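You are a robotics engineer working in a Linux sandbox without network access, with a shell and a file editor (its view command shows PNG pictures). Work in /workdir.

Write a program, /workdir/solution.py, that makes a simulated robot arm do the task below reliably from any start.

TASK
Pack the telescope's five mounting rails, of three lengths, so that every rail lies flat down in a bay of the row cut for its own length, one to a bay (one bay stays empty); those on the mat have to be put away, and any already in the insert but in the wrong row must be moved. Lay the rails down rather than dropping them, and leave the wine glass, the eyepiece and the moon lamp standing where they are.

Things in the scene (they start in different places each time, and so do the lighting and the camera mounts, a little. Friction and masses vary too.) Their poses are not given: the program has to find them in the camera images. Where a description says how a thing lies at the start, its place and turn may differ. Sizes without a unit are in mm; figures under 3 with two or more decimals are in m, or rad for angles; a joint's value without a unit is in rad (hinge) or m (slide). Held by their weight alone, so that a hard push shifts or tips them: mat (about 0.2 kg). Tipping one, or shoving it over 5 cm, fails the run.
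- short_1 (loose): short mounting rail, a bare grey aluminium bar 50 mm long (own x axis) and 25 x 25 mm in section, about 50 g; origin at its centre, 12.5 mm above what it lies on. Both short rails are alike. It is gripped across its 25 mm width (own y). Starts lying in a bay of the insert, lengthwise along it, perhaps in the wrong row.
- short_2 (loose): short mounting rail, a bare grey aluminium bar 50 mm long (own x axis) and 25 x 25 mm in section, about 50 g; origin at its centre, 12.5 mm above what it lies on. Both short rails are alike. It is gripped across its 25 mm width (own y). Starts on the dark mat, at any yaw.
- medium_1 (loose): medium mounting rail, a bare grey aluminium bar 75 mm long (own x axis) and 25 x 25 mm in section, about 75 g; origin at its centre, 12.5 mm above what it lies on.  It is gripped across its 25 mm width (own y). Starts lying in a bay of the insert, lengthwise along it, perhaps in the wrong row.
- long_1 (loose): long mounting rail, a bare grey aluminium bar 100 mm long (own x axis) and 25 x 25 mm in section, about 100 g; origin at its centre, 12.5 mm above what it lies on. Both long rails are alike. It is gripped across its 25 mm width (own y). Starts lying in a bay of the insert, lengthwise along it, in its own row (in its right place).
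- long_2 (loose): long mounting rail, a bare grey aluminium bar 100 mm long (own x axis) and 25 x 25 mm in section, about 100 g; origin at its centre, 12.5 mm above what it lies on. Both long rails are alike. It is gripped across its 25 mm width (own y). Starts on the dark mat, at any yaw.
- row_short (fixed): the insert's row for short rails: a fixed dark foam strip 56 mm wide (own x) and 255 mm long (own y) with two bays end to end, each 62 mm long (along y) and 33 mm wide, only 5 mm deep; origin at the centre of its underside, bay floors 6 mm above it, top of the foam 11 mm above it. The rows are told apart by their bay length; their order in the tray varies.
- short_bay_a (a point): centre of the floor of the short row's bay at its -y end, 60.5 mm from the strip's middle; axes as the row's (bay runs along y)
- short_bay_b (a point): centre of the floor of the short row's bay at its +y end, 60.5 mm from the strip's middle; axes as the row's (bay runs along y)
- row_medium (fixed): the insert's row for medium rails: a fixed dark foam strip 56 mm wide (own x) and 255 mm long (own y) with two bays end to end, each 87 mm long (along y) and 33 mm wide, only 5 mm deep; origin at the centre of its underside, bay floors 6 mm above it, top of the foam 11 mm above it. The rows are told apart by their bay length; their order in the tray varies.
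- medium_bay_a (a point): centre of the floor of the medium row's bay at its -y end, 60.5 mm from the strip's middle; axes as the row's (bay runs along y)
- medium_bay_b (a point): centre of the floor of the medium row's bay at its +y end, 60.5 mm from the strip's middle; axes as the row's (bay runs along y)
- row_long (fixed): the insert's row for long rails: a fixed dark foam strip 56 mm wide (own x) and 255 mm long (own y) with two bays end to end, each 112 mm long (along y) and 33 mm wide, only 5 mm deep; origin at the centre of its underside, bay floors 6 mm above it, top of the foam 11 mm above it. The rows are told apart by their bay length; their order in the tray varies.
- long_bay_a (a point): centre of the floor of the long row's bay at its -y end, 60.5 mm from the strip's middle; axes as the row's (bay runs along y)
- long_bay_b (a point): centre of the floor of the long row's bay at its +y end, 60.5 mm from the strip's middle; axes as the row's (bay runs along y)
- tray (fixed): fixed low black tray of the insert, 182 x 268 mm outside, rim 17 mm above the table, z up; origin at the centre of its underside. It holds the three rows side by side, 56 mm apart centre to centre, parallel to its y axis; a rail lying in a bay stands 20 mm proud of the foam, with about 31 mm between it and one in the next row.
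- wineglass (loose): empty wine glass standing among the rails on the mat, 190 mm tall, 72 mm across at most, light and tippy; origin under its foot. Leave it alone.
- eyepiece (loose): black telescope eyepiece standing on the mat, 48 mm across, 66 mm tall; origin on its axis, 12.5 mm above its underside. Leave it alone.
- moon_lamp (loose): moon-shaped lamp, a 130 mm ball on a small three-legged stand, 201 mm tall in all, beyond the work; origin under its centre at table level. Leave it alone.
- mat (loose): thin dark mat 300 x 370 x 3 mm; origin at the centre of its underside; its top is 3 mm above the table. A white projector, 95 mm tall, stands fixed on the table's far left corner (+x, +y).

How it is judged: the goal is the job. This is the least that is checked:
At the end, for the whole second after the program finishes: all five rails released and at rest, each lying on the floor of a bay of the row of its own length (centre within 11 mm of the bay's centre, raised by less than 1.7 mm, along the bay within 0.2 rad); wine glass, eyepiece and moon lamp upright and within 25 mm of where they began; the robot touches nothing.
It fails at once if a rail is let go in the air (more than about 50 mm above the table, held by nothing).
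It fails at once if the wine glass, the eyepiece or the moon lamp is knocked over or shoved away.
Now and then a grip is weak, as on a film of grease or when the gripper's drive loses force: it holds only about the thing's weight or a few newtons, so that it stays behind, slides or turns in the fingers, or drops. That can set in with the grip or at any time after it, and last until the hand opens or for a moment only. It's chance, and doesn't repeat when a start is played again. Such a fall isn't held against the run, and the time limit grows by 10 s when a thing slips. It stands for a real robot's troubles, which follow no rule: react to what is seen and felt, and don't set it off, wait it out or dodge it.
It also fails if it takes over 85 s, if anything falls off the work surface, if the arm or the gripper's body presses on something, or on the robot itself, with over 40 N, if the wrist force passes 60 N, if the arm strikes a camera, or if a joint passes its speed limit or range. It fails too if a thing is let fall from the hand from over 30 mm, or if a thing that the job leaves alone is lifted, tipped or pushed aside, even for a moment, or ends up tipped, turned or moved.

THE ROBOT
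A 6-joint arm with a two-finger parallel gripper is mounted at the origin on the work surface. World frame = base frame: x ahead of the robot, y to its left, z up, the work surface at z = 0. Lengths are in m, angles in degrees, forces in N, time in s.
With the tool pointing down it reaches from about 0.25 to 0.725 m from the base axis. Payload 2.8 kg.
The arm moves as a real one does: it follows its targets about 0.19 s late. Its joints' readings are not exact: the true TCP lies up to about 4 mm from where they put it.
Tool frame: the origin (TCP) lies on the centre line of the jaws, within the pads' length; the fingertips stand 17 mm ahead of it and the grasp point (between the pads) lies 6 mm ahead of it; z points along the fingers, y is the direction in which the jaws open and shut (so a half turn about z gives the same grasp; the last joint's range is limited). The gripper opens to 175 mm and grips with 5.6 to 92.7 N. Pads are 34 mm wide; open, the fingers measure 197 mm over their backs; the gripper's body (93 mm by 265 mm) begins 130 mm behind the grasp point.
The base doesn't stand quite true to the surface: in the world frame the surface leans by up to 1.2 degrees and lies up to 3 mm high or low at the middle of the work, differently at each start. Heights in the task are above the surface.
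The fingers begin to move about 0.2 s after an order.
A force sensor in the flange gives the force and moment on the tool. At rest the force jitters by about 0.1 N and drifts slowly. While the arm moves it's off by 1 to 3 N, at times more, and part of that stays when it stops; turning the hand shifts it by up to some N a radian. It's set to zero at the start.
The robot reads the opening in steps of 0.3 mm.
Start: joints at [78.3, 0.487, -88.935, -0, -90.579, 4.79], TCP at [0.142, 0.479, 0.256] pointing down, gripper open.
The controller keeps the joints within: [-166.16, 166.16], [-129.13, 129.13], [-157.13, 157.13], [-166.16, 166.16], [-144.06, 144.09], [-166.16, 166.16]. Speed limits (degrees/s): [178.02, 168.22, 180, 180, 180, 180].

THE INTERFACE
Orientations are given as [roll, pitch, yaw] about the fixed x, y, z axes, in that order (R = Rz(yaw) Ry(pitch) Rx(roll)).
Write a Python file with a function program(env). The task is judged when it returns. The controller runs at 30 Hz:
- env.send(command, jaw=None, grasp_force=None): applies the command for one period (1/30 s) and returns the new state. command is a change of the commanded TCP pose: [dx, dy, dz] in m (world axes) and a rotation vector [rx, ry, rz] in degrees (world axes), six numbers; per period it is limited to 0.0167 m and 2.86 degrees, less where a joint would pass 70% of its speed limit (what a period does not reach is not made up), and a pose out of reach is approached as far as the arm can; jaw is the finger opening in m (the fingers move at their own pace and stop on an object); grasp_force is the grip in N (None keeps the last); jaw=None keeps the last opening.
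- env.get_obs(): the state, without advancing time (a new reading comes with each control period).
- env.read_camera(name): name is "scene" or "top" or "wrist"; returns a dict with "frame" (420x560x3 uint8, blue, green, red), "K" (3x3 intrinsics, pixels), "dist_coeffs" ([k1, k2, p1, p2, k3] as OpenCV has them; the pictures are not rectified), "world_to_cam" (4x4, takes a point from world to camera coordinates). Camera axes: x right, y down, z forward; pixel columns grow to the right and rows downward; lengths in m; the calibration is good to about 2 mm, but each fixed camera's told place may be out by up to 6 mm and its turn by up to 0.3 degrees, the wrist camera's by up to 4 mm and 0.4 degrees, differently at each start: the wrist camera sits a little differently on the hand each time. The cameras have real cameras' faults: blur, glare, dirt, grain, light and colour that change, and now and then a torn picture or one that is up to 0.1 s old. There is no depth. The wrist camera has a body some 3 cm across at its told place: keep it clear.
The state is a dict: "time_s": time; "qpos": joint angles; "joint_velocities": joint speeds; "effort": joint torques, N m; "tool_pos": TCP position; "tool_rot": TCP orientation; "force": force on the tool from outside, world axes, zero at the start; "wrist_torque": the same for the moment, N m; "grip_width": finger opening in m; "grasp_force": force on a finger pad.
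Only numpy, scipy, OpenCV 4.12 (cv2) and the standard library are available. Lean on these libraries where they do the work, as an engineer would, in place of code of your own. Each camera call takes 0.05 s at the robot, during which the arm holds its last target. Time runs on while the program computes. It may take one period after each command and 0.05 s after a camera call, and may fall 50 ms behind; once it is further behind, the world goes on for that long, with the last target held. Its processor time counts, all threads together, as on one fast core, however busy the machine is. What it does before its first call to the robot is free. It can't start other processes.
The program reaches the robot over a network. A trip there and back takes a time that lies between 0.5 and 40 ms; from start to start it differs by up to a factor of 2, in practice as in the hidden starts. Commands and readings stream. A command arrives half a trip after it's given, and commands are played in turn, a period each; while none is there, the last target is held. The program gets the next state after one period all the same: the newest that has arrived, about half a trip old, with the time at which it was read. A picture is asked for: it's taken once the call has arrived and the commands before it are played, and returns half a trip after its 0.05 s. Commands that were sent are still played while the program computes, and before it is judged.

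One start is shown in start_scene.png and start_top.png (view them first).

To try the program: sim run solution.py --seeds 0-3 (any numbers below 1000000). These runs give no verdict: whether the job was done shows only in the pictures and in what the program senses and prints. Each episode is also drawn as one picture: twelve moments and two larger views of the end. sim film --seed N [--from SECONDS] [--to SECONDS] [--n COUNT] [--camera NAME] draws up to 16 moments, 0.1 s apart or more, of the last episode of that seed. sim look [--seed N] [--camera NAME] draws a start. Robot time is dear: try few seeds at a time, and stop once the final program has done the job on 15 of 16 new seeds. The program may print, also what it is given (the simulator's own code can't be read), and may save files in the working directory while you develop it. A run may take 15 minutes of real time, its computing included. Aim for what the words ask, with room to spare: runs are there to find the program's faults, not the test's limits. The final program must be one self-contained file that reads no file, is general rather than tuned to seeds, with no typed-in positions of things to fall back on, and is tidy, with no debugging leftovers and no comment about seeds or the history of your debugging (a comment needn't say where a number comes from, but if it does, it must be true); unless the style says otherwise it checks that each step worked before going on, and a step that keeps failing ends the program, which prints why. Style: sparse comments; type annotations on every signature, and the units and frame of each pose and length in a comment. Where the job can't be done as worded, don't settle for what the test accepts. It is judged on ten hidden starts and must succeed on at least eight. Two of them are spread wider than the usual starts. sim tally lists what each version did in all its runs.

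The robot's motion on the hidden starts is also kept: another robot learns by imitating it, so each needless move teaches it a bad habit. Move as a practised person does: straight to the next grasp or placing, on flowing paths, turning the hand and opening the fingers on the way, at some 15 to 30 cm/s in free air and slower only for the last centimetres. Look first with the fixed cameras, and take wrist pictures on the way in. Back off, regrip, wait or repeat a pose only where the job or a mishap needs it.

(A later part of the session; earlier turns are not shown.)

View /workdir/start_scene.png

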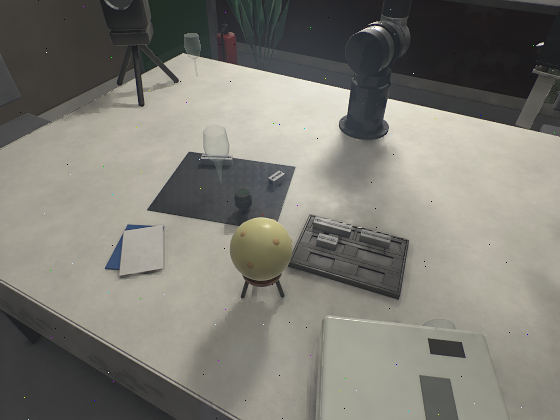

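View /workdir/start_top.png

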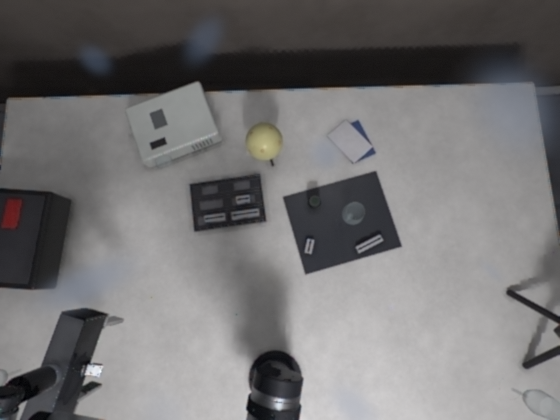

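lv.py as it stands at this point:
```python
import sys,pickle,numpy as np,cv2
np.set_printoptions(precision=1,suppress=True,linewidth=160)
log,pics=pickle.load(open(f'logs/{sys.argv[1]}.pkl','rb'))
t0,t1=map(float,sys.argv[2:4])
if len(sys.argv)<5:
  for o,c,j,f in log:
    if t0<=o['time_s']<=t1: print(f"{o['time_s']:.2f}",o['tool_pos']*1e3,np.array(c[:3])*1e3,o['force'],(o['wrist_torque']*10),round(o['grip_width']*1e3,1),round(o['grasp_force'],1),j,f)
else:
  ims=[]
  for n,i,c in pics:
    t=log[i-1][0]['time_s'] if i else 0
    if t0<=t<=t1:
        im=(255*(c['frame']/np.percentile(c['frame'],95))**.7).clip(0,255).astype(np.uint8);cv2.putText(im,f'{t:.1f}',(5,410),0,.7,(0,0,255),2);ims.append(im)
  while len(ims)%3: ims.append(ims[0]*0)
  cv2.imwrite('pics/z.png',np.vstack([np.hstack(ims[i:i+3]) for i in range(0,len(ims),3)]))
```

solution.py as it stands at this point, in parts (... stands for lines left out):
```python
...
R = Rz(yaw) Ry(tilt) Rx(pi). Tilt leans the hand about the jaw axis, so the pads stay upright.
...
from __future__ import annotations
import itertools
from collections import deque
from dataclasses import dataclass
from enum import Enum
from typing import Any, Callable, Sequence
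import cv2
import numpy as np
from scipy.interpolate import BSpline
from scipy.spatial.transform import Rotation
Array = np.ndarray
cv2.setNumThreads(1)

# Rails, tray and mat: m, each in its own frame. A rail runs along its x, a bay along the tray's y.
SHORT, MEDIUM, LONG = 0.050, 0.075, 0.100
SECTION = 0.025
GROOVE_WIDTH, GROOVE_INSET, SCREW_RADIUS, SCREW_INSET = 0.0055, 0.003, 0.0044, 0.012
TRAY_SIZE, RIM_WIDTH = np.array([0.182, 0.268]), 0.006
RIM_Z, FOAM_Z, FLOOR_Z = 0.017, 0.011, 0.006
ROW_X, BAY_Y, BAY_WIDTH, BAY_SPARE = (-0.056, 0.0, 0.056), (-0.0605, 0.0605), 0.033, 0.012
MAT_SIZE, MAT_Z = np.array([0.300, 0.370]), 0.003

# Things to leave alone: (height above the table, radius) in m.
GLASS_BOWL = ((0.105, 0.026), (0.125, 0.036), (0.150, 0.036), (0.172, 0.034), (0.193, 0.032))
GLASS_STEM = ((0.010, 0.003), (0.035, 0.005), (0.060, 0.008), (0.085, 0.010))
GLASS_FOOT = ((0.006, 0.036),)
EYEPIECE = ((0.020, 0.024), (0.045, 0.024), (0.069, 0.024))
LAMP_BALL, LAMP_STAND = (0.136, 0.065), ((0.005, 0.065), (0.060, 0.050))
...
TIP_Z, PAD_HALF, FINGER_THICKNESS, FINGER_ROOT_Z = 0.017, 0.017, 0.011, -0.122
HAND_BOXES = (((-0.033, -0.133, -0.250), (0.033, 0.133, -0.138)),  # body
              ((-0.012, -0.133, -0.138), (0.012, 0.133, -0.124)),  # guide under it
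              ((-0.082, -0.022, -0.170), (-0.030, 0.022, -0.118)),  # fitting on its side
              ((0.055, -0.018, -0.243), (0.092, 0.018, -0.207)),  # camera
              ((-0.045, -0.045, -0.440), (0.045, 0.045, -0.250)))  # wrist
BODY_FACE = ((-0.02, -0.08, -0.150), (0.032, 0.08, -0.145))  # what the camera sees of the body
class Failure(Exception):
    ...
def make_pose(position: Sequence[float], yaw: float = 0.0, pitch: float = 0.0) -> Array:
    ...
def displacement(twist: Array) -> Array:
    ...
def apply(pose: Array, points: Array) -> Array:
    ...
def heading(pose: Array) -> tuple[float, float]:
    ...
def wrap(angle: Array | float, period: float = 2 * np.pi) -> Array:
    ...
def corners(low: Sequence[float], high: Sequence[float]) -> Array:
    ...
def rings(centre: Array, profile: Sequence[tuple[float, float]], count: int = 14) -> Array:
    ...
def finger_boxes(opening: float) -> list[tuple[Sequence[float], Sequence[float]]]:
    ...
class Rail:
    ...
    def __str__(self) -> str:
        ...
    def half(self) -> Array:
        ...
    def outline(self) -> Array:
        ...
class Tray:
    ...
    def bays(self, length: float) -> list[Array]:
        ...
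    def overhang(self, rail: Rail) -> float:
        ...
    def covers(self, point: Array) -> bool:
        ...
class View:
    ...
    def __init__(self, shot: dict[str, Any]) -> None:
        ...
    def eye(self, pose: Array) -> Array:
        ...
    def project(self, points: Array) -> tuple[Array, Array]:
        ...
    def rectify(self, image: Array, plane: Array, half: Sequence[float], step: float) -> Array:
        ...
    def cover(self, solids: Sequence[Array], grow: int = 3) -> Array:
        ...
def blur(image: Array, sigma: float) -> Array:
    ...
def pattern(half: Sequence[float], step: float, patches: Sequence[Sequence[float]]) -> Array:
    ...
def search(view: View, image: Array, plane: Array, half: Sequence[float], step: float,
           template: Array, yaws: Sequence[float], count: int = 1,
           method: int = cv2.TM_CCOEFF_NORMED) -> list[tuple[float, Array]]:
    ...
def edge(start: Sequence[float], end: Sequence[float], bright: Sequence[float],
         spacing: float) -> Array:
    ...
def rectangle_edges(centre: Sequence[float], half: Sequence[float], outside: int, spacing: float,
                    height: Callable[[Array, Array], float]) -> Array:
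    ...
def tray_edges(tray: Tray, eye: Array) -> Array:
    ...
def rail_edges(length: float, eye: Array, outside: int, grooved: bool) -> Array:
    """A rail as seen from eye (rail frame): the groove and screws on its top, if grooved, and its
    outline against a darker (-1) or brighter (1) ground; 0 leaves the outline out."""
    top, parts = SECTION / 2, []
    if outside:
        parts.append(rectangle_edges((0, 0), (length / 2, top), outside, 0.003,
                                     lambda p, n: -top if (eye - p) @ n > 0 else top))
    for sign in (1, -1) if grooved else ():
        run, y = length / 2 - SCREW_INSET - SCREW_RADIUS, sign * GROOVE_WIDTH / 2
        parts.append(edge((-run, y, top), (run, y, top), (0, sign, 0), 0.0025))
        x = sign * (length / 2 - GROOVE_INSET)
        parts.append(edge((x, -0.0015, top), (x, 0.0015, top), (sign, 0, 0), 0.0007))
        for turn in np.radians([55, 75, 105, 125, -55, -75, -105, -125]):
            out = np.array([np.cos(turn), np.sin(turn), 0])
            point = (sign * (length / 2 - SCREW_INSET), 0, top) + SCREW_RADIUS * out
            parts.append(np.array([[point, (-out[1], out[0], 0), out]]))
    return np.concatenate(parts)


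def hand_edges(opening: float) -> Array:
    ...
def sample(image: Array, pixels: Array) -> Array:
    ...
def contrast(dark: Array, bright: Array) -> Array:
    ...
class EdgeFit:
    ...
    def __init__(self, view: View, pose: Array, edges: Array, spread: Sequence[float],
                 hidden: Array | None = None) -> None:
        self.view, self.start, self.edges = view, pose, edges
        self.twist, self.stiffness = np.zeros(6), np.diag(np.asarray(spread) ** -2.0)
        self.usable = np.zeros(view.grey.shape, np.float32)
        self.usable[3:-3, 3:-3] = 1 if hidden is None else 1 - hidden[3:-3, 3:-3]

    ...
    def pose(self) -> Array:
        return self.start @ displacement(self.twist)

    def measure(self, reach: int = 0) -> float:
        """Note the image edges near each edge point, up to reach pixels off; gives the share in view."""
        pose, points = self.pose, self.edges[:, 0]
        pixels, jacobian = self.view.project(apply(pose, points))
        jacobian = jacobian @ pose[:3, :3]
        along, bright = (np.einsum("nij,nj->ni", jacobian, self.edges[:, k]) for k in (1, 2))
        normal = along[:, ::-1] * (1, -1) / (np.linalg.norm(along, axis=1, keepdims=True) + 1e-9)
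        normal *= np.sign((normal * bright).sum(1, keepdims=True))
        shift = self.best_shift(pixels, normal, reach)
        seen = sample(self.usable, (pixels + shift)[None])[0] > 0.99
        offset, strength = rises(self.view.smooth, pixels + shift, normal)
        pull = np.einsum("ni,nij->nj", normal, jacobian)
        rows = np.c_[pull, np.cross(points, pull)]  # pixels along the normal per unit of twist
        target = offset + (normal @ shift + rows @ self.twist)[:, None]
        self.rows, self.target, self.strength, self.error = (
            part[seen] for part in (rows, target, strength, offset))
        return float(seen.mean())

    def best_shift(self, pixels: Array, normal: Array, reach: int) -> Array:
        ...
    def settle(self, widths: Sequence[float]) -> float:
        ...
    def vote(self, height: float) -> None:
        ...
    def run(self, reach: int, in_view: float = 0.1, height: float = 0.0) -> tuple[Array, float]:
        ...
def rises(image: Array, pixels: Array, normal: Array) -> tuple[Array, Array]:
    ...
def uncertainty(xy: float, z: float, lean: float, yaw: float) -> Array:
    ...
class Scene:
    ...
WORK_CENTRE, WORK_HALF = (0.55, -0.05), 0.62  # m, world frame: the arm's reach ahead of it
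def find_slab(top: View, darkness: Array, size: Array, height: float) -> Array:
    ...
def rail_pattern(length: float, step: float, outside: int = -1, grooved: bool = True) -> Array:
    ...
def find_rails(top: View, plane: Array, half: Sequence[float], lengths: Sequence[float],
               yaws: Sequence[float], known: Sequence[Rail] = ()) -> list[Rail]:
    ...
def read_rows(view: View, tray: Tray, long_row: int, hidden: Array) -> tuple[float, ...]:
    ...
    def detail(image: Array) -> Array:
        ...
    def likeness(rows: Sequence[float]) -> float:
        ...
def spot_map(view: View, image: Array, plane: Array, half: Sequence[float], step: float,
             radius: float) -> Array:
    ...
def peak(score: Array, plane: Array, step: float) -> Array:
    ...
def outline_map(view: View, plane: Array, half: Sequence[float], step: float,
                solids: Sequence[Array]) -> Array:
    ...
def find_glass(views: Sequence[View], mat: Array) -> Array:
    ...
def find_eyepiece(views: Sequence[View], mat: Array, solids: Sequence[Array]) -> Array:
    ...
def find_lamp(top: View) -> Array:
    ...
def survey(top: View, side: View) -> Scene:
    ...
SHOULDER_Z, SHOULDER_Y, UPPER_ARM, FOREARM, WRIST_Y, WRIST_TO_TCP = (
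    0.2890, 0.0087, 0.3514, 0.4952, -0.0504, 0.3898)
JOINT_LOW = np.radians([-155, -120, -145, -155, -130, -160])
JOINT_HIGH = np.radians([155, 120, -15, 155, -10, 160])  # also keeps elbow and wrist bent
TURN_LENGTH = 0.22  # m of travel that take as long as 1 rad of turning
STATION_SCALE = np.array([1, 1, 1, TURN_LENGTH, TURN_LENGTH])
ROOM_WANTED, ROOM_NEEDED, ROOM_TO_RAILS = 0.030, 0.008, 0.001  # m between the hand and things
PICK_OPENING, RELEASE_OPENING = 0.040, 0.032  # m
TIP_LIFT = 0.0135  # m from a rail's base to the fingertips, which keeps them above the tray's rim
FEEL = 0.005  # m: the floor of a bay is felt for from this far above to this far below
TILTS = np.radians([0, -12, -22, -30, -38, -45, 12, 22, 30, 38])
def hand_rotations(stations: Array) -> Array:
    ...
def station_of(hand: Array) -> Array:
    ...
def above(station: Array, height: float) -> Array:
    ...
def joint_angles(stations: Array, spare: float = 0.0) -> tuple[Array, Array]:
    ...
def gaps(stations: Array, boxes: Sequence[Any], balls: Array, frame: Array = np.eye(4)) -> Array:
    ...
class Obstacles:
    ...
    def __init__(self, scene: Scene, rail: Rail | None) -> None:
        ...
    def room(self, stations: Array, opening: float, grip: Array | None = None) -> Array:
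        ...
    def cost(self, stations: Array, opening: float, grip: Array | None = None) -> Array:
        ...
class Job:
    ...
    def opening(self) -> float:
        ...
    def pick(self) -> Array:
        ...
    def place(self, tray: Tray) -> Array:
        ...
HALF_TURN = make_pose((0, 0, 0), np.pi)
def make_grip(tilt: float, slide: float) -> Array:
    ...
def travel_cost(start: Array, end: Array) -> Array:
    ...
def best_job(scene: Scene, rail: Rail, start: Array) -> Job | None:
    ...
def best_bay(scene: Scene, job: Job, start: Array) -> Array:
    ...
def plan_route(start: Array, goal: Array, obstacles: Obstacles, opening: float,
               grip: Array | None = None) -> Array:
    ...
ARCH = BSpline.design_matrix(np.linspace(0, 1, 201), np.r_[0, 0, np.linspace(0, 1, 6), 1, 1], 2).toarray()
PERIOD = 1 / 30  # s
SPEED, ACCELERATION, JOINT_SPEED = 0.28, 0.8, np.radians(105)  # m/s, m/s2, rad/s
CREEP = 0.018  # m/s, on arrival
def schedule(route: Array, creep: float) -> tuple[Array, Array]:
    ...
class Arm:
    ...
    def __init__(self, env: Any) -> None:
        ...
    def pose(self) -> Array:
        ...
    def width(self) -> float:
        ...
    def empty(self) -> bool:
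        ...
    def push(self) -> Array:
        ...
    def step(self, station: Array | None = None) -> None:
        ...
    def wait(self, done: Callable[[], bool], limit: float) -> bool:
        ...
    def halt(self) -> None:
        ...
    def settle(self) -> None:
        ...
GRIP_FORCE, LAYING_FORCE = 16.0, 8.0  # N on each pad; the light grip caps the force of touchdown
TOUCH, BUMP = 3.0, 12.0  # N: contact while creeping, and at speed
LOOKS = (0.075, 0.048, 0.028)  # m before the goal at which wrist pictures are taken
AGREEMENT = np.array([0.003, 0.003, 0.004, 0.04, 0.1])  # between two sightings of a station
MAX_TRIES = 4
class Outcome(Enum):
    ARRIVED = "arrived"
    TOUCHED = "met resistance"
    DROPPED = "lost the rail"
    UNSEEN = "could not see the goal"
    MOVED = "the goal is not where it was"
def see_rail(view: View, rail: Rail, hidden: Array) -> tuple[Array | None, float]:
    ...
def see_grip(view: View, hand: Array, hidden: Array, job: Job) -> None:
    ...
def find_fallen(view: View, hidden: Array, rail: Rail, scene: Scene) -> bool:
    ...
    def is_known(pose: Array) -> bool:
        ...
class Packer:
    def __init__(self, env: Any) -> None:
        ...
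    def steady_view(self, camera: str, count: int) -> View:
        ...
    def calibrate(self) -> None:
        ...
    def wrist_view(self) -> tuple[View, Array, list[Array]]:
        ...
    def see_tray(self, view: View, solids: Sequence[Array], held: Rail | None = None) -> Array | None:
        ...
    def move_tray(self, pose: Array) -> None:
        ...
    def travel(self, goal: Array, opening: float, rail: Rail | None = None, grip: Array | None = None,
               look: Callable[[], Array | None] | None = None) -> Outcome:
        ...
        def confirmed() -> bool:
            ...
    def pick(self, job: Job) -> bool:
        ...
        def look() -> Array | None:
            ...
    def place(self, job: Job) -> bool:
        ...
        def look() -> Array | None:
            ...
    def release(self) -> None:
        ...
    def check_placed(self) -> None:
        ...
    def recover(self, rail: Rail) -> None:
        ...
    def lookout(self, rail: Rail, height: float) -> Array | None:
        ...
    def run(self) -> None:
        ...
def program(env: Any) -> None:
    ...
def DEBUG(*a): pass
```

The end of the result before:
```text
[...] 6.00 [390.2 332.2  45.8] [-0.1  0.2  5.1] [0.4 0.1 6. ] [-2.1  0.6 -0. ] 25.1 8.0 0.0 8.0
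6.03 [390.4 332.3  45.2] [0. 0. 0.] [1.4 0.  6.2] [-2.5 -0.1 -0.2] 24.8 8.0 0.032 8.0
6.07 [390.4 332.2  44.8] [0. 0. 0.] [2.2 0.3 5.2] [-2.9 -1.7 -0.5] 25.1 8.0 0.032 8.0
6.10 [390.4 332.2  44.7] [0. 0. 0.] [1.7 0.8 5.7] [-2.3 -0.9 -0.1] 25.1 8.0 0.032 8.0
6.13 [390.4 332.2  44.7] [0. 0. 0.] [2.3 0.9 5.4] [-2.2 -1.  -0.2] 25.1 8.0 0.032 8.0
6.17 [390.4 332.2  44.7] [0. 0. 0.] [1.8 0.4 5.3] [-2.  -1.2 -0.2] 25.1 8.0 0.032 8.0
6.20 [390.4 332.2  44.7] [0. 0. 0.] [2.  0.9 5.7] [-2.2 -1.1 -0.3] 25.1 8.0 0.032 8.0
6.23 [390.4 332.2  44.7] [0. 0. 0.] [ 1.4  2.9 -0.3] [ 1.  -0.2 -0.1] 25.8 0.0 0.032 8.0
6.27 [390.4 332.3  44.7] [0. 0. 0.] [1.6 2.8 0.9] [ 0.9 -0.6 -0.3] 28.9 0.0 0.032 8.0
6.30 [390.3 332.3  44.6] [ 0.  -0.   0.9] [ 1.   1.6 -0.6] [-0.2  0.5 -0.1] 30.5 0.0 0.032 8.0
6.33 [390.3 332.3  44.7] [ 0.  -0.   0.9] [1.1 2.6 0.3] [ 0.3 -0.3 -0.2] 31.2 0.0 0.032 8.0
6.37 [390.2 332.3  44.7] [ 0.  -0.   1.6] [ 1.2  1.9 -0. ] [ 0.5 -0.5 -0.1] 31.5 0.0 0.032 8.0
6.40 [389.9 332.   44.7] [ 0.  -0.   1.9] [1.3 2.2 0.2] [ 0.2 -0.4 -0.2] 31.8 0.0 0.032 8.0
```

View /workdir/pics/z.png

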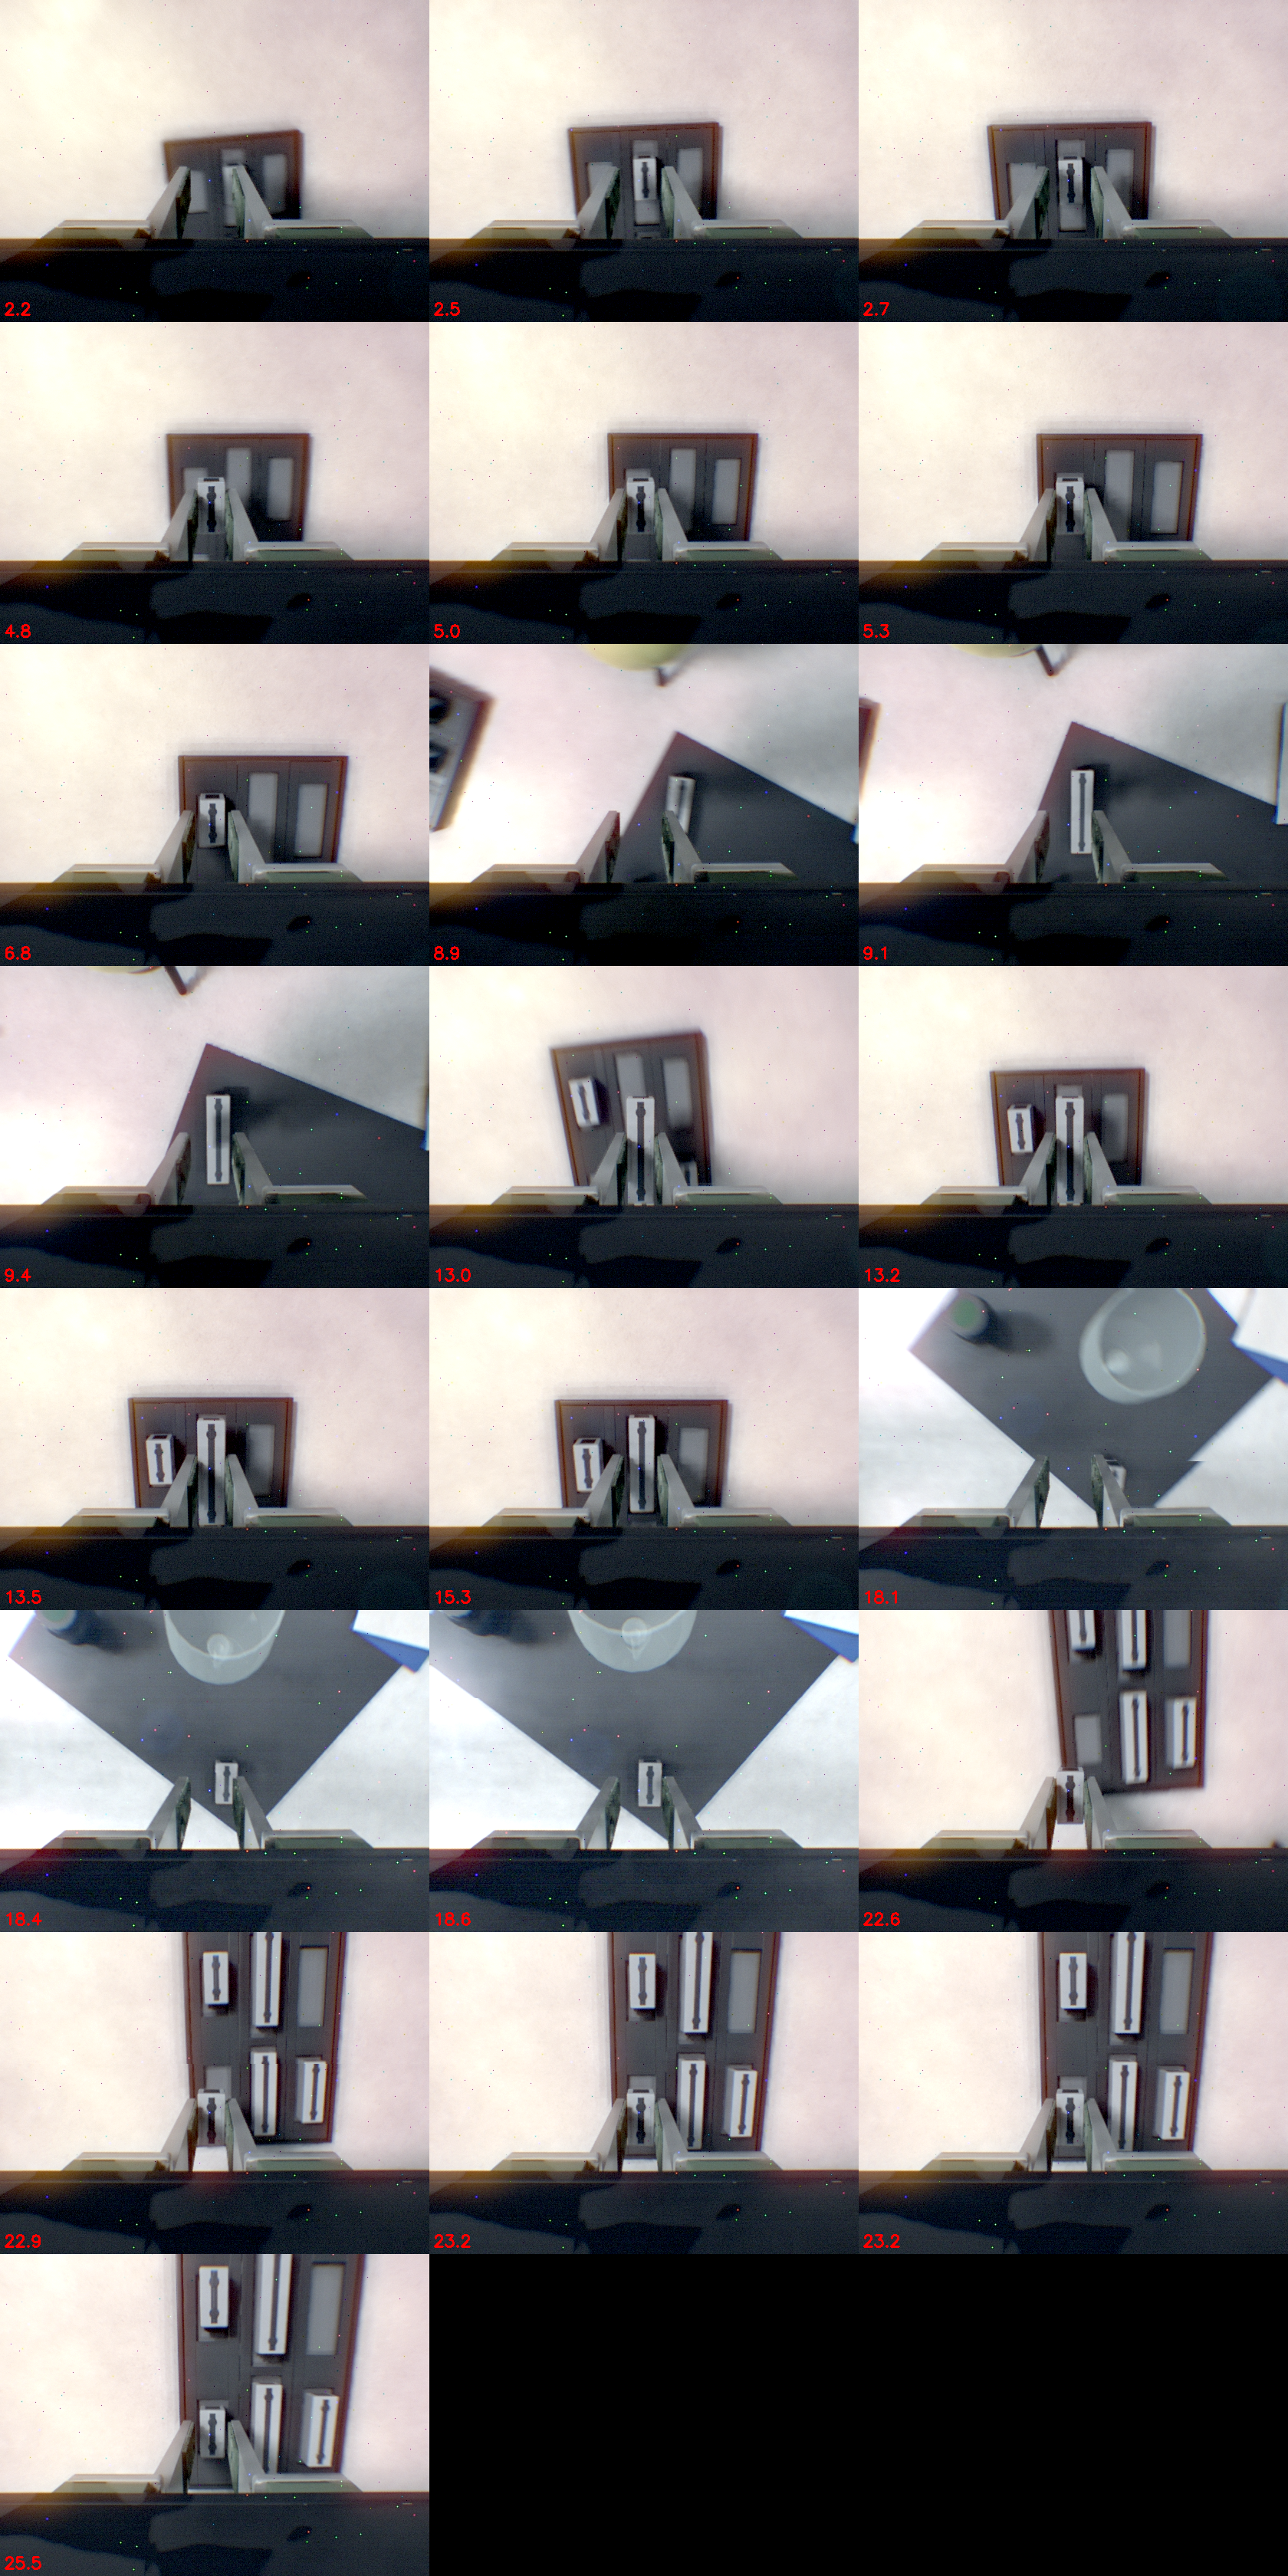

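```bash
cd /workdir; cat > mkset.py <<'E'
import sys,pickle,copy,numpy as np,solution as S,io,contextlib
out=[]
class Replay:
    def __init__(s,n): s.log,s.pics=pickle.load(open(f'logs/{n}.pkl','rb'));s.i=s.k=0
    def get_obs(s): return s.o0
    def send(s,*a,**k): s.i+=1;return s.log[s.i-1][0]
    def read_camera(s,n): s.k+=1;return s.pics[s.k-1][2]
st=S.Packer.see_tray
def rec(self,view,solids,held=None):
    p=st(self,view,solids,held)
    out.append(dict(name=name,t=self.arm.state['time_s'],view=view,solids=list(solids),tray=copy.deepcopy(self.scene.tray),rails=[copy.deepcopy(r) for r in self.scene.rails if r is not held],fit=p))
    return p
S.Packer.see_tray=rec
for name in sys.argv[1:]:
    e=Replay(name);e.o0=e.log[0][0]
    try: S.program(e)
    except Exception as x: print(name,repr(x))
pickle.dump(out,open('set1.pkl','wb'));print(len(out))
E
python3 mkset.py 3a123 fbe5c ad5e8
cat > t7.py <<'E'
import pickle,numpy as np,solution as S
np.set_printoptions(precision=1,suppress=True,linewidth=200)
for d in pickle.load(open('set1.pkl','rb')):
    if d['fit'] is None: continue
    v,tr=d['view'],d['tray'];hid=v.cover(d['solids']);zs=[]
    for r in d['rails']:
        if tr.covers(r.pose[:3,3]):
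            p,s=S.see_rail(v,r,hid)
            if p is not None: zs.append(f"{r.length*1e3:.0f}:{(p[2,3]-.0185)*1e3:.1f}")
    p=d['fit'];hid=v.cover(d['solids']+[r.outline() for r in d['rails']],4);eye=v.eye(p)
    res=[]
    def grp(e):
        f=S.EdgeFit(v,p,e,np.ones(6),hid);f.measure()
        if len(f.error)<5: return np.nan
        w=f.strength*(np.abs(f.error)<3);k=w.argmax(1);i=np.arange(len(k));ok=w[i,k]>.3
        return np.median((f.error[i,k]/np.linalg.norm(f.rows[:,:2],axis=1))[ok])*1e3 if ok.sum()>4 else np.nan
    o=S.rectangle_edges((0,0),S.TRAY_SIZE/2,1,.006,lambda q,n:0. if (eye-q)@n>0 else S.RIM_Z)
    i=S.rectangle_edges((0,0),S.TRAY_SIZE/2-.006,1,.006,lambda q,n:S.RIM_Z)
    b=np.concatenate([S.rectangle_edges((x,y),(.0165,L/2+.006),-1,.003,lambda q,n:S.FOAM_Z if (eye-q)@n>0 else S.FLOOR_Z) for x,L in zip(S.ROW_X,tr.rows) for y in S.BAY_Y])
    R=[np.array([grp(e[e[:,2,a]*sg*pol>0]) for a in(0,1) for sg in(1,-1)]) for e,pol in((o,1),(i,1),(b,-1))]
    print(d['name'],f"{d['t']:.1f} z{p[2,3]*1e3:.1f}",zs,'out',R[0],'in',R[1],'bay',R[2])
E
python3 t7.py
```

```text
the 50 mm rail has moved in the fingers
all five rails lie in bays of their own rows
all five rails lie in bays of their own rows
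the 100 mm rail has moved in the fingers
all five rails lie in bays of their own rows
45
3a123 2.9 z7.8 ['100:-2.2'] out [-0.7  nan  nan -2.7] in [nan 0.3 0.4 nan] bay [-1.2  2.6  2.  -0.9]
3a123 5.4 z9.2 ['100:5.5', '75:6.6'] out [-0.7 -0.   nan  nan] in [ 0.4  nan -0.   0.8] bay [ 2.2 -0.1  1.8  0.5]
3a123 5.7 z6.2 ['100:5.6', '75:5.1'] out [-1.  -2.3  nan -3.1] in [-0.  -0.1  nan  2.9] bay [-0.4  2.4  1.3  0. ]
3a123 6.0 z4.9 ['100:5.5', '75:5.3'] out [-0.6 -1.6  nan -2.7] in [ 0.1 -0.   nan -1.3] bay [0.  2.2 0.9 0.1]
3a123 7.9 z6.2 ['100:7.3', '75:7.7', '50:5.1'] out [-1.1 -1.7  nan  nan] in [ 0.1 -0.2  nan  0.7] bay [-0.3  1.8  0.7  1.1]
3a123 11.3 z10.9 [] out [-0.2  nan  nan  nan] in [ 1.1  0.7 -0.1  nan] bay [ 0.1  2.  -0.3  nan]
3a123 11.5 z9.2 [] out [-0.1 -1.7  nan  nan] in [ 1.6 -0.   0.   nan] bay [ 0.4  0.8 -0.5  nan]
3a123 11.8 z8.8 [] out [ nan -1.3  nan  nan] in [ 2.   0.1 -0.1  nan] bay [ 0.3  0.3 -0.2  nan]
3a123 13.7 z8.7 ['75:7.1'] out [ nan -1.4  nan  nan] in [ 1.4 -0.   0.   nan] bay [0.2 0.2 0.2 nan]
3a123 19.7 z7.5 ['75:5.7'] out [-1.1 -1.8  nan  nan] in [-0.2 -0.   0.1  nan] bay [-0.5  2.7  nan -1.9]
3a123 20.0 z7.1 ['75:8.1'] out [-1.2 -1.6  nan  nan] in [-0.2  0.1  0.   nan] bay [-0.6  nan  nan  nan]
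3a123 20.3 z6.9 ['75:8.0'] out [-1.3 -1.8 -2.   nan] in [-0.2  0.1  0.   nan] bay [-0.8  nan  nan  nan]
3a123 22.3 z6.5 ['75:7.7', '50:6.8'] out [-1.2 -1.6 -1.5  nan] in [-0.2  0.1  0.1  nan] bay [-0.9  nan  nan  nan]
3a123 27.8 z6.7 ['75:6.6', '50:7.0'] out [-0.2 -2.2  nan  nan] in [ 0.4  0.2 -0.1  nan] bay [0.6 2.3 nan nan]
3a123 28.1 z7.0 ['75:2.6', '50:5.4'] out [-1.3 -1.6  nan  nan] in [ 0.1  0.1 -0.   nan] bay [ 1.1  1.1 -0.6  nan]
3a123 28.3 z6.7 ['75:7.1', '50:6.9'] out [-1.2 -1.7  nan  nan] in [ 0.1  0.  -0.   nan] bay [ nan  nan -0.1  nan]
3a123 30.1 z11.2 ['75:7.4', '100:6.8', '50:7.2'] out [-0.3  nan  nan  nan] in [0.8 0.3 0.  nan] bay [nan nan 0.1 nan]
fbe5c 2.2 z0.9 [] out [-0.4  0.2 -2.5  nan] in [ 0.7  nan -0.   nan] bay [ 1.5 -0.2 -1.6 -1.1]
fbe5c 4.8 z-0.5 [] out [ 1.  -0.1 -1.7  nan] in [nan nan  0. nan] bay [ 0.6  1.4 -0.2 -1.9]
fbe5c 5.0 z-0.1 [] out [-1.7  0.3 -1.4  nan] in [-0.5  1.9 -0.1  nan] bay [-0.2  1.5  1.1 -0.5]
fbe5c 5.3 z1.4 [] out [-1.4  0.3 -1.3  nan] in [-1.6  1.7 -0.   nan] bay [0.  0.6 0.3 nan]
fbe5c 6.8 z-1.7 ['50:-1.3'] out [-2.2  1.9 -1.4  nan] in [-1.2  nan  0.   nan] bay [0.4 0.6 nan nan]
fbe5c 13.0 z3.0 ['50:3.2'] out [-0.9 -1.7 -2.   nan] in [0.2 0.1 0.1 nan] bay [-0.4  2.7  2.2 -1.2]
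fbe5c 13.2 z2.5 ['50:-1.0'] out [-1.  -1.3 -1.   nan] in [-0.1  0.1 -0.   nan] bay [-0.4  0.9  nan  nan]
fbe5c 13.5 z2.7 ['50:-1.7'] out [-1.2 -1.4 -1.2  nan] in [-0.2  0.1 -0.   nan] bay [-0.4  0.9  nan  nan]
fbe5c 15.3 z2.7 ['50:3.4', '100:1.2'] out [-1.3 -1.6 -1.5  nan] in [-0.1  0.1  0.   nan] bay [-0.4  2.1  nan  nan]
fbe5c 22.6 z9.0 ['100:5.3', '75:2.0', '50:4.0', '100:2.6'] out [-1.8 -1.3  nan  nan] in [ 0.4  0.5  nan -1. ] bay [ 0.4 -0.7 -1.5  1.3]
fbe5c 22.9 z9.0 ['100:4.2', '75:2.3', '100:6.2'] out [-0.8 -1.9  nan  nan] in [ 0.2  0.1  nan -0.2] bay [-2.3 -0.   0.  -2. ]
fbe5c 23.2 z7.4 ['100:4.7', '75:1.6', '50:10.6', '100:6.4'] out [-1.3 -1.5  nan  nan] in [ 1.  -0.2  nan  nan] bay [0.7 0.5 0.6 0.9]
fbe5c 25.5 z2.3 ['100:5.6', '75:1.6', '50:10.3', '100:7.0', '50:8.3'] out [-1.4 -1.7  nan -1.4] in [-0.2 -0.2  nan  0.3] bay [-1.3  1.9  2.  -0.4]
fbe5c 25.5 z7.6 ['100:6.9', '75:0.8', '50:12.2', '100:8.4', '50:2.8'] out [ nan -1.4  nan  nan] in [0.8 0.  nan nan] bay [1.3 0.6 0.4 0.3]
ad5e8 3.0 z1.5 ['50:2.2'] out [-1.8 -0.   0.8  nan] in [-0.2  1.7 -0.4  nan] bay [-0.1  0.3  2.1  0.2]
ad5e8 5.2 z5.2 [] out [-0.8  nan -1.1  nan] in [nan 0.7 0.1 nan] bay [-1.3  1.7  nan  nan]
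ad5e8 5.5 z4.4 [] out [-1.6 -1.9 -1.7  nan] in [-0.1 -0.   0.   nan] bay [0.  0.1 nan nan]
ad5e8 5.8 z4.1 [] out [-1.4 -1.8 -1.2  nan] in [-0.2 -0.2  0.   nan] bay [-0.1 -0.1  nan  nan]
ad5e8 7.5 z4.1 ['50:5.6'] out [-1.8 -1.9 -1.2  nan] in [-0.1 -0.3 -0.   nan] bay [ 0.1 -0.   nan  nan]
ad5e8 12.3 z3.0 [] out [-2.2 -1.3 -1.8  nan] in [ nan  nan -0.1  nan] bay [ 0.2 -0.1  0.1 -2.2]
ad5e8 12.6 z3.2 ['50:1.0'] out [-2.2 -0.5  nan  nan] in [-0.4  1.  -0.   nan] bay [-0.4  0.2  1.7  nan]
ad5e8 12.9 z2.8 ['50:-0.2'] out [-2.3 -0.2 -1.2  nan] in [-0.7  1.2  0.1  nan] bay [-0.6  0.3  nan  nan]
ad5e8 14.8 z4.0 ['50:8.1', '100:-0.9'] out [-2.2 -0.7 -1.3  nan] in [-0.4  0.6 -0.   nan] bay [-0.3  0.2  nan  nan]
ad5e8 20.8 z3.6 [] out [ nan  0.6  nan -2.6] in [-1.1  nan  nan  0. ] bay [nan nan nan nan]
ad5e8 21.0 z7.1 ['100:0.2', '75:1.2'] out [ nan -0.8  nan -0.4] in [0.5 0.9 nan 0.1] bay [nan nan nan nan]
ad5e8 21.3 z8.3 ['100:2.5', '75:1.5'] out [ nan -1.5  nan -1.5] in [ 0.2  0.3  nan -0. ] bay [nan nan 0.3 nan]
ad5e8 23.5 z8.0 ['100:2.2', '75:1.3', '50:1.1'] out [ nan -1.7  nan -0.6] in [0.  0.  nan 0.1] bay [nan nan nan nan]
```

```bash
cd /workdir; python3 - <<'E'
s=open('/workdir/solution.py').read()
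s=s.replace("np.array([0.182, 0.268]), 0.006","np.array([0.182, 0.268]), 0.005")
s=s.replace("        self.twist, self.stiffness = np.zeros(6), np.diag(np.asarray(spread) ** -2.0)\n","        # The unknowns: a twist of the pose, and the pixels by which bright areas bloom.\n        self.twist, self.stiffness = np.zeros(7), np.diag(np.r_[spread, 0.5] ** -2.0)\n")
s=s.replace("self.start @ displacement(self.twist)","self.start @ displacement(self.twist[:6])")
s=s.replace("rows = np.c_[pull, np.cross(points, pull)]  # pixels along the normal per unit of twist\n        target = offset + (normal @ shift + rows @ self.twist)[:, None]","rows = np.c_[pull, np.cross(points, pull), -np.ones(len(pull))]  # pixels per unknown\n        target = offset + (normal @ shift + rows[:, :6] @ self.twist[:6])[:, None]")
s=s.replace("(rows, target, strength, offset))","(rows, target, strength, offset + self.twist[6]))")
s=s.replace('''        parts.append(rectangle_edges((0, 0), (length / 2, top), outside, 0.003,
                                     lambda p, n: -top if (eye - p) @ n > 0 else top))
''','''        outline = rectangle_edges((0, 0), (length / 2, top), outside, 0.003,
                                  lambda p, n: -top if (eye - p) @ n > 0 else top)
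        parts.append(outline[outline[:, 0, 2] > 0] if grooved else outline)  # the foot is often in shade
''')
open('/workdir/solution.py','w').write(s)
E
cat > t8.py <<'E'
import pickle,numpy as np,solution as S,sys
np.set_printoptions(precision=1,suppress=True,linewidth=200)
D={.05:[],.075:[],.1:[]};G={.05:[],.075:[],.1:[]}
class P: pass
for d in pickle.load(open(sys.argv[1] if len(sys.argv)>1 else 'set1.pkl','rb')):
    v,tr=d['view'],d['tray'];hid=v.cover(d['solids']);zs=[]
    me=P();me.scene=P();me.scene.tray=tr;me.scene.rails=d['rails']
    t=S.Packer.see_tray(me,v,d['solids'])
    if t is None: print('none');continue
    for r in d['rails']:
        if tr.covers(r.pose[:3,3]):
            p,s=S.see_rail(v,r,hid)
            if p is not None:
                dz=(p[2,3]-.0185-t[2,3])*1e3;near=np.linalg.norm(v.eye(p)[1])<.02
                zs.append(f"{r.length*1e3:.0f}{'*' if near else ''}:{dz:.1f}({s:.2f})");D[r.length].append(dz)
    print(d['name'],f"{d['t']:.1f}",t[:3,3]*1e3,zs)
for L in D: print(L,np.mean(D[L]).round(1),np.median(D[L]).round(1),np.std(D[L]).round(1))
E
python3 t8.py
```

```text
3a123 2.9 [578.6 129.5   6.3] ['100:-1.5(0.96)', '75:-1.8(0.90)']
3a123 5.4 [579.1 128.    8.1] ['100:-2.7(1.00)', '75:-1.9(0.95)']
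3a123 5.7 [580.2 128.7   8.9] ['100:-3.8(1.00)', '75:-2.8(1.00)']
3a123 6.0 [578.5 130.    1. ] ['100:3.9(1.00)', '75:5.0(1.00)']
3a123 7.9 [578.7 130.2   1.9] ['100:2.0(1.00)', '75:6.5(1.00)', '50*:1.9(1.00)']
3a123 11.3 [577.8 129.7   6.4] []
3a123 11.5 [578.8 129.8   7.8] []
3a123 11.8 [581.  137.9   7.8] []
3a123 13.7 [578.5 129.7   7.2] ['75*:-4.9(1.00)']
3a123 19.7 [581.1 131.4   7.8] ['75:3.7(0.89)']
3a123 20.0 [581.6 132.7   7. ] ['75:1.5(1.00)']
3a123 20.3 [578.9 131.4   6.2] ['75:2.0(1.00)']
3a123 22.3 [578.4 127.9  12.2] ['75:-4.7(1.00)', '50*:-7.2(0.99)']
3a123 27.8 [580.7 132.5   9.6] ['75:-5.1(0.94)', '50:-3.3(0.86)']
3a123 28.1 [581.3 137.5   5.4] ['75:-5.1(1.00)', '50:-0.6(1.00)']
3a123 28.3 [581.4 128.8   7.7] ['75:-7.1(1.00)', '50:-2.5(1.00)']
3a123 30.1 [581.6 138.2   5.2] ['75:-5.0(1.00)', '100*:-1.4(0.97)', '50:-0.5(1.00)']
fbe5c 2.2 [459.7 287.1   1.8] []
fbe5c 4.8 [459.9 286.2   4.7] []
fbe5c 5.0 [461.8 282.4   1.9] []
fbe5c 5.3 [461.5 282.4   2.4] []
fbe5c 6.8 [460.6 287.    2.7] ['50*:-1.5(0.82)']
fbe5c 13.0 [459.5 286.3  -1. ] ['50:4.7(0.88)']
fbe5c 13.2 [461.8 286.6   2.4] ['50:-2.5(1.00)']
fbe5c 13.5 [461.8 286.7   2.2] ['50:-3.0(1.00)']
fbe5c 15.3 [457.1 285.8   2.9] ['50:-3.3(1.00)', '100*:-1.5(1.00)']
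fbe5c 22.6 [462.9 279.5   3.4] ['100:0.7(0.87)', '75:-1.2(0.84)', '100:-4.5(0.88)']
fbe5c 22.9 [459.8 283.8   4.6] ['100:-5.9(0.97)', '75:-7.2(0.99)', '50*:7.2(1.00)', '100:1.4(1.00)']
fbe5c 23.2 [458.5 281.8  10.7] ['100:-7.4(1.00)', '75:-9.4(1.00)', '50*:0.3(1.00)', '100:-5.3(1.00)']
fbe5c 25.5 [461.9 282.    4. ] ['100:-0.1(1.00)', '75:-2.7(1.00)', '50*:6.4(1.00)', '100:0.5(1.00)']
fbe5c 25.5 [461.8 282.5   4.5] ['100:-0.9(1.00)', '75:-4.8(1.00)', '50*:7.6(1.00)', '100:-0.8(1.00)', '50*:-1.5(1.00)']
ad5e8 2.7 [539.4 116.1   5. ] []
ad5e8 3.0 [540.4 107.7  -1.9] ['50*:2.7(1.00)']
ad5e8 5.2 [540.2 114.7   5.5] []
ad5e8 5.5 [541.  116.2   2.5] []
ad5e8 5.8 [541.1 116.3   2.4] []
ad5e8 7.5 [541.1 116.4   2.4] ['50*:-1.6(0.95)']
ad5e8 12.3 [539.1 112.6   8.5] []
ad5e8 12.6 [538.9 114.2   7.9] ['50:-7.2(0.93)']
ad5e8 12.9 [541.8 116.5   1. ] ['50:-2.4(1.00)']
ad5e8 14.8 [539.6 115.6   7.9] ['50:-9.9(1.00)', '100*:-7.7(1.00)']
ad5e8 20.8 [537.9 112.2   5. ] []
ad5e8 21.0 [539.6 112.9   6.3] ['100:-4.3(1.00)', '75:-5.9(1.00)']
ad5e8 21.3 [539.3 112.    4.5] ['100:0.5(1.00)', '75:-2.4(1.00)']
ad5e8 23.5 [542.5 114.7   7.1] ['100:-1.8(1.00)', '75:-5.5(1.00)', '50*:-6.6(1.00)']
0.05 -1.0 -1.5 4.6
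0.075 -2.7 -3.7 4.1
0.1 -1.9 -1.5 3.0
```

```bash
cd /workdir; cat > t9.py <<'E'
import pickle,numpy as np,solution as S,sys,cv2
class P: pass
A=pickle.load(open(sys.argv[1],'rb'));ims=[]
for k in map(int,sys.argv[2:]):
    d=A[k];v,tr=d['view'],d['tray']
    me=P();me.scene=P();me.scene.tray=tr;me.scene.rails=d['rails']
    p=S.Packer.see_tray(me,v,d['solids'])
    if p is None: p=tr.pose
    c=v.project(S.apply(p,[[0,0,0]]))[0][0];x0=int(np.clip(c[0]-130,0,300));y0=50
    im=cv2.resize((255*(v.colour/np.percentile(v.colour,90))**.6).clip(0,255).astype(np.uint8)[y0:y0+260,x0:x0+260],None,fx=3.6,fy=3.6,interpolation=cv2.INTER_CUBIC)
    ed=S.tray_edges(tr,v.eye(p))
    for u in (v.project(S.apply(p,ed[:,0]))[0]-[x0,y0]+.5)*3.6-.5: cv2.circle(im,tuple(np.rint(u).astype(int).tolist()),1,(0,0,255),-1)
    cv2.putText(im,f"{k} {d['name']} {d['t']:.1f} {(p[:3,3]*1e3).round(1)}",(5,925),0,.7,(0,255,255),2);ims.append(im)
cv2.imwrite('pics/z.png',np.vstack([np.hstack(ims[i:i+2]) for i in range(0,len(ims),2)]))
E
python3 t9.py set1.pkl 7 16 20 28
```

View /workdir/pics/z.png

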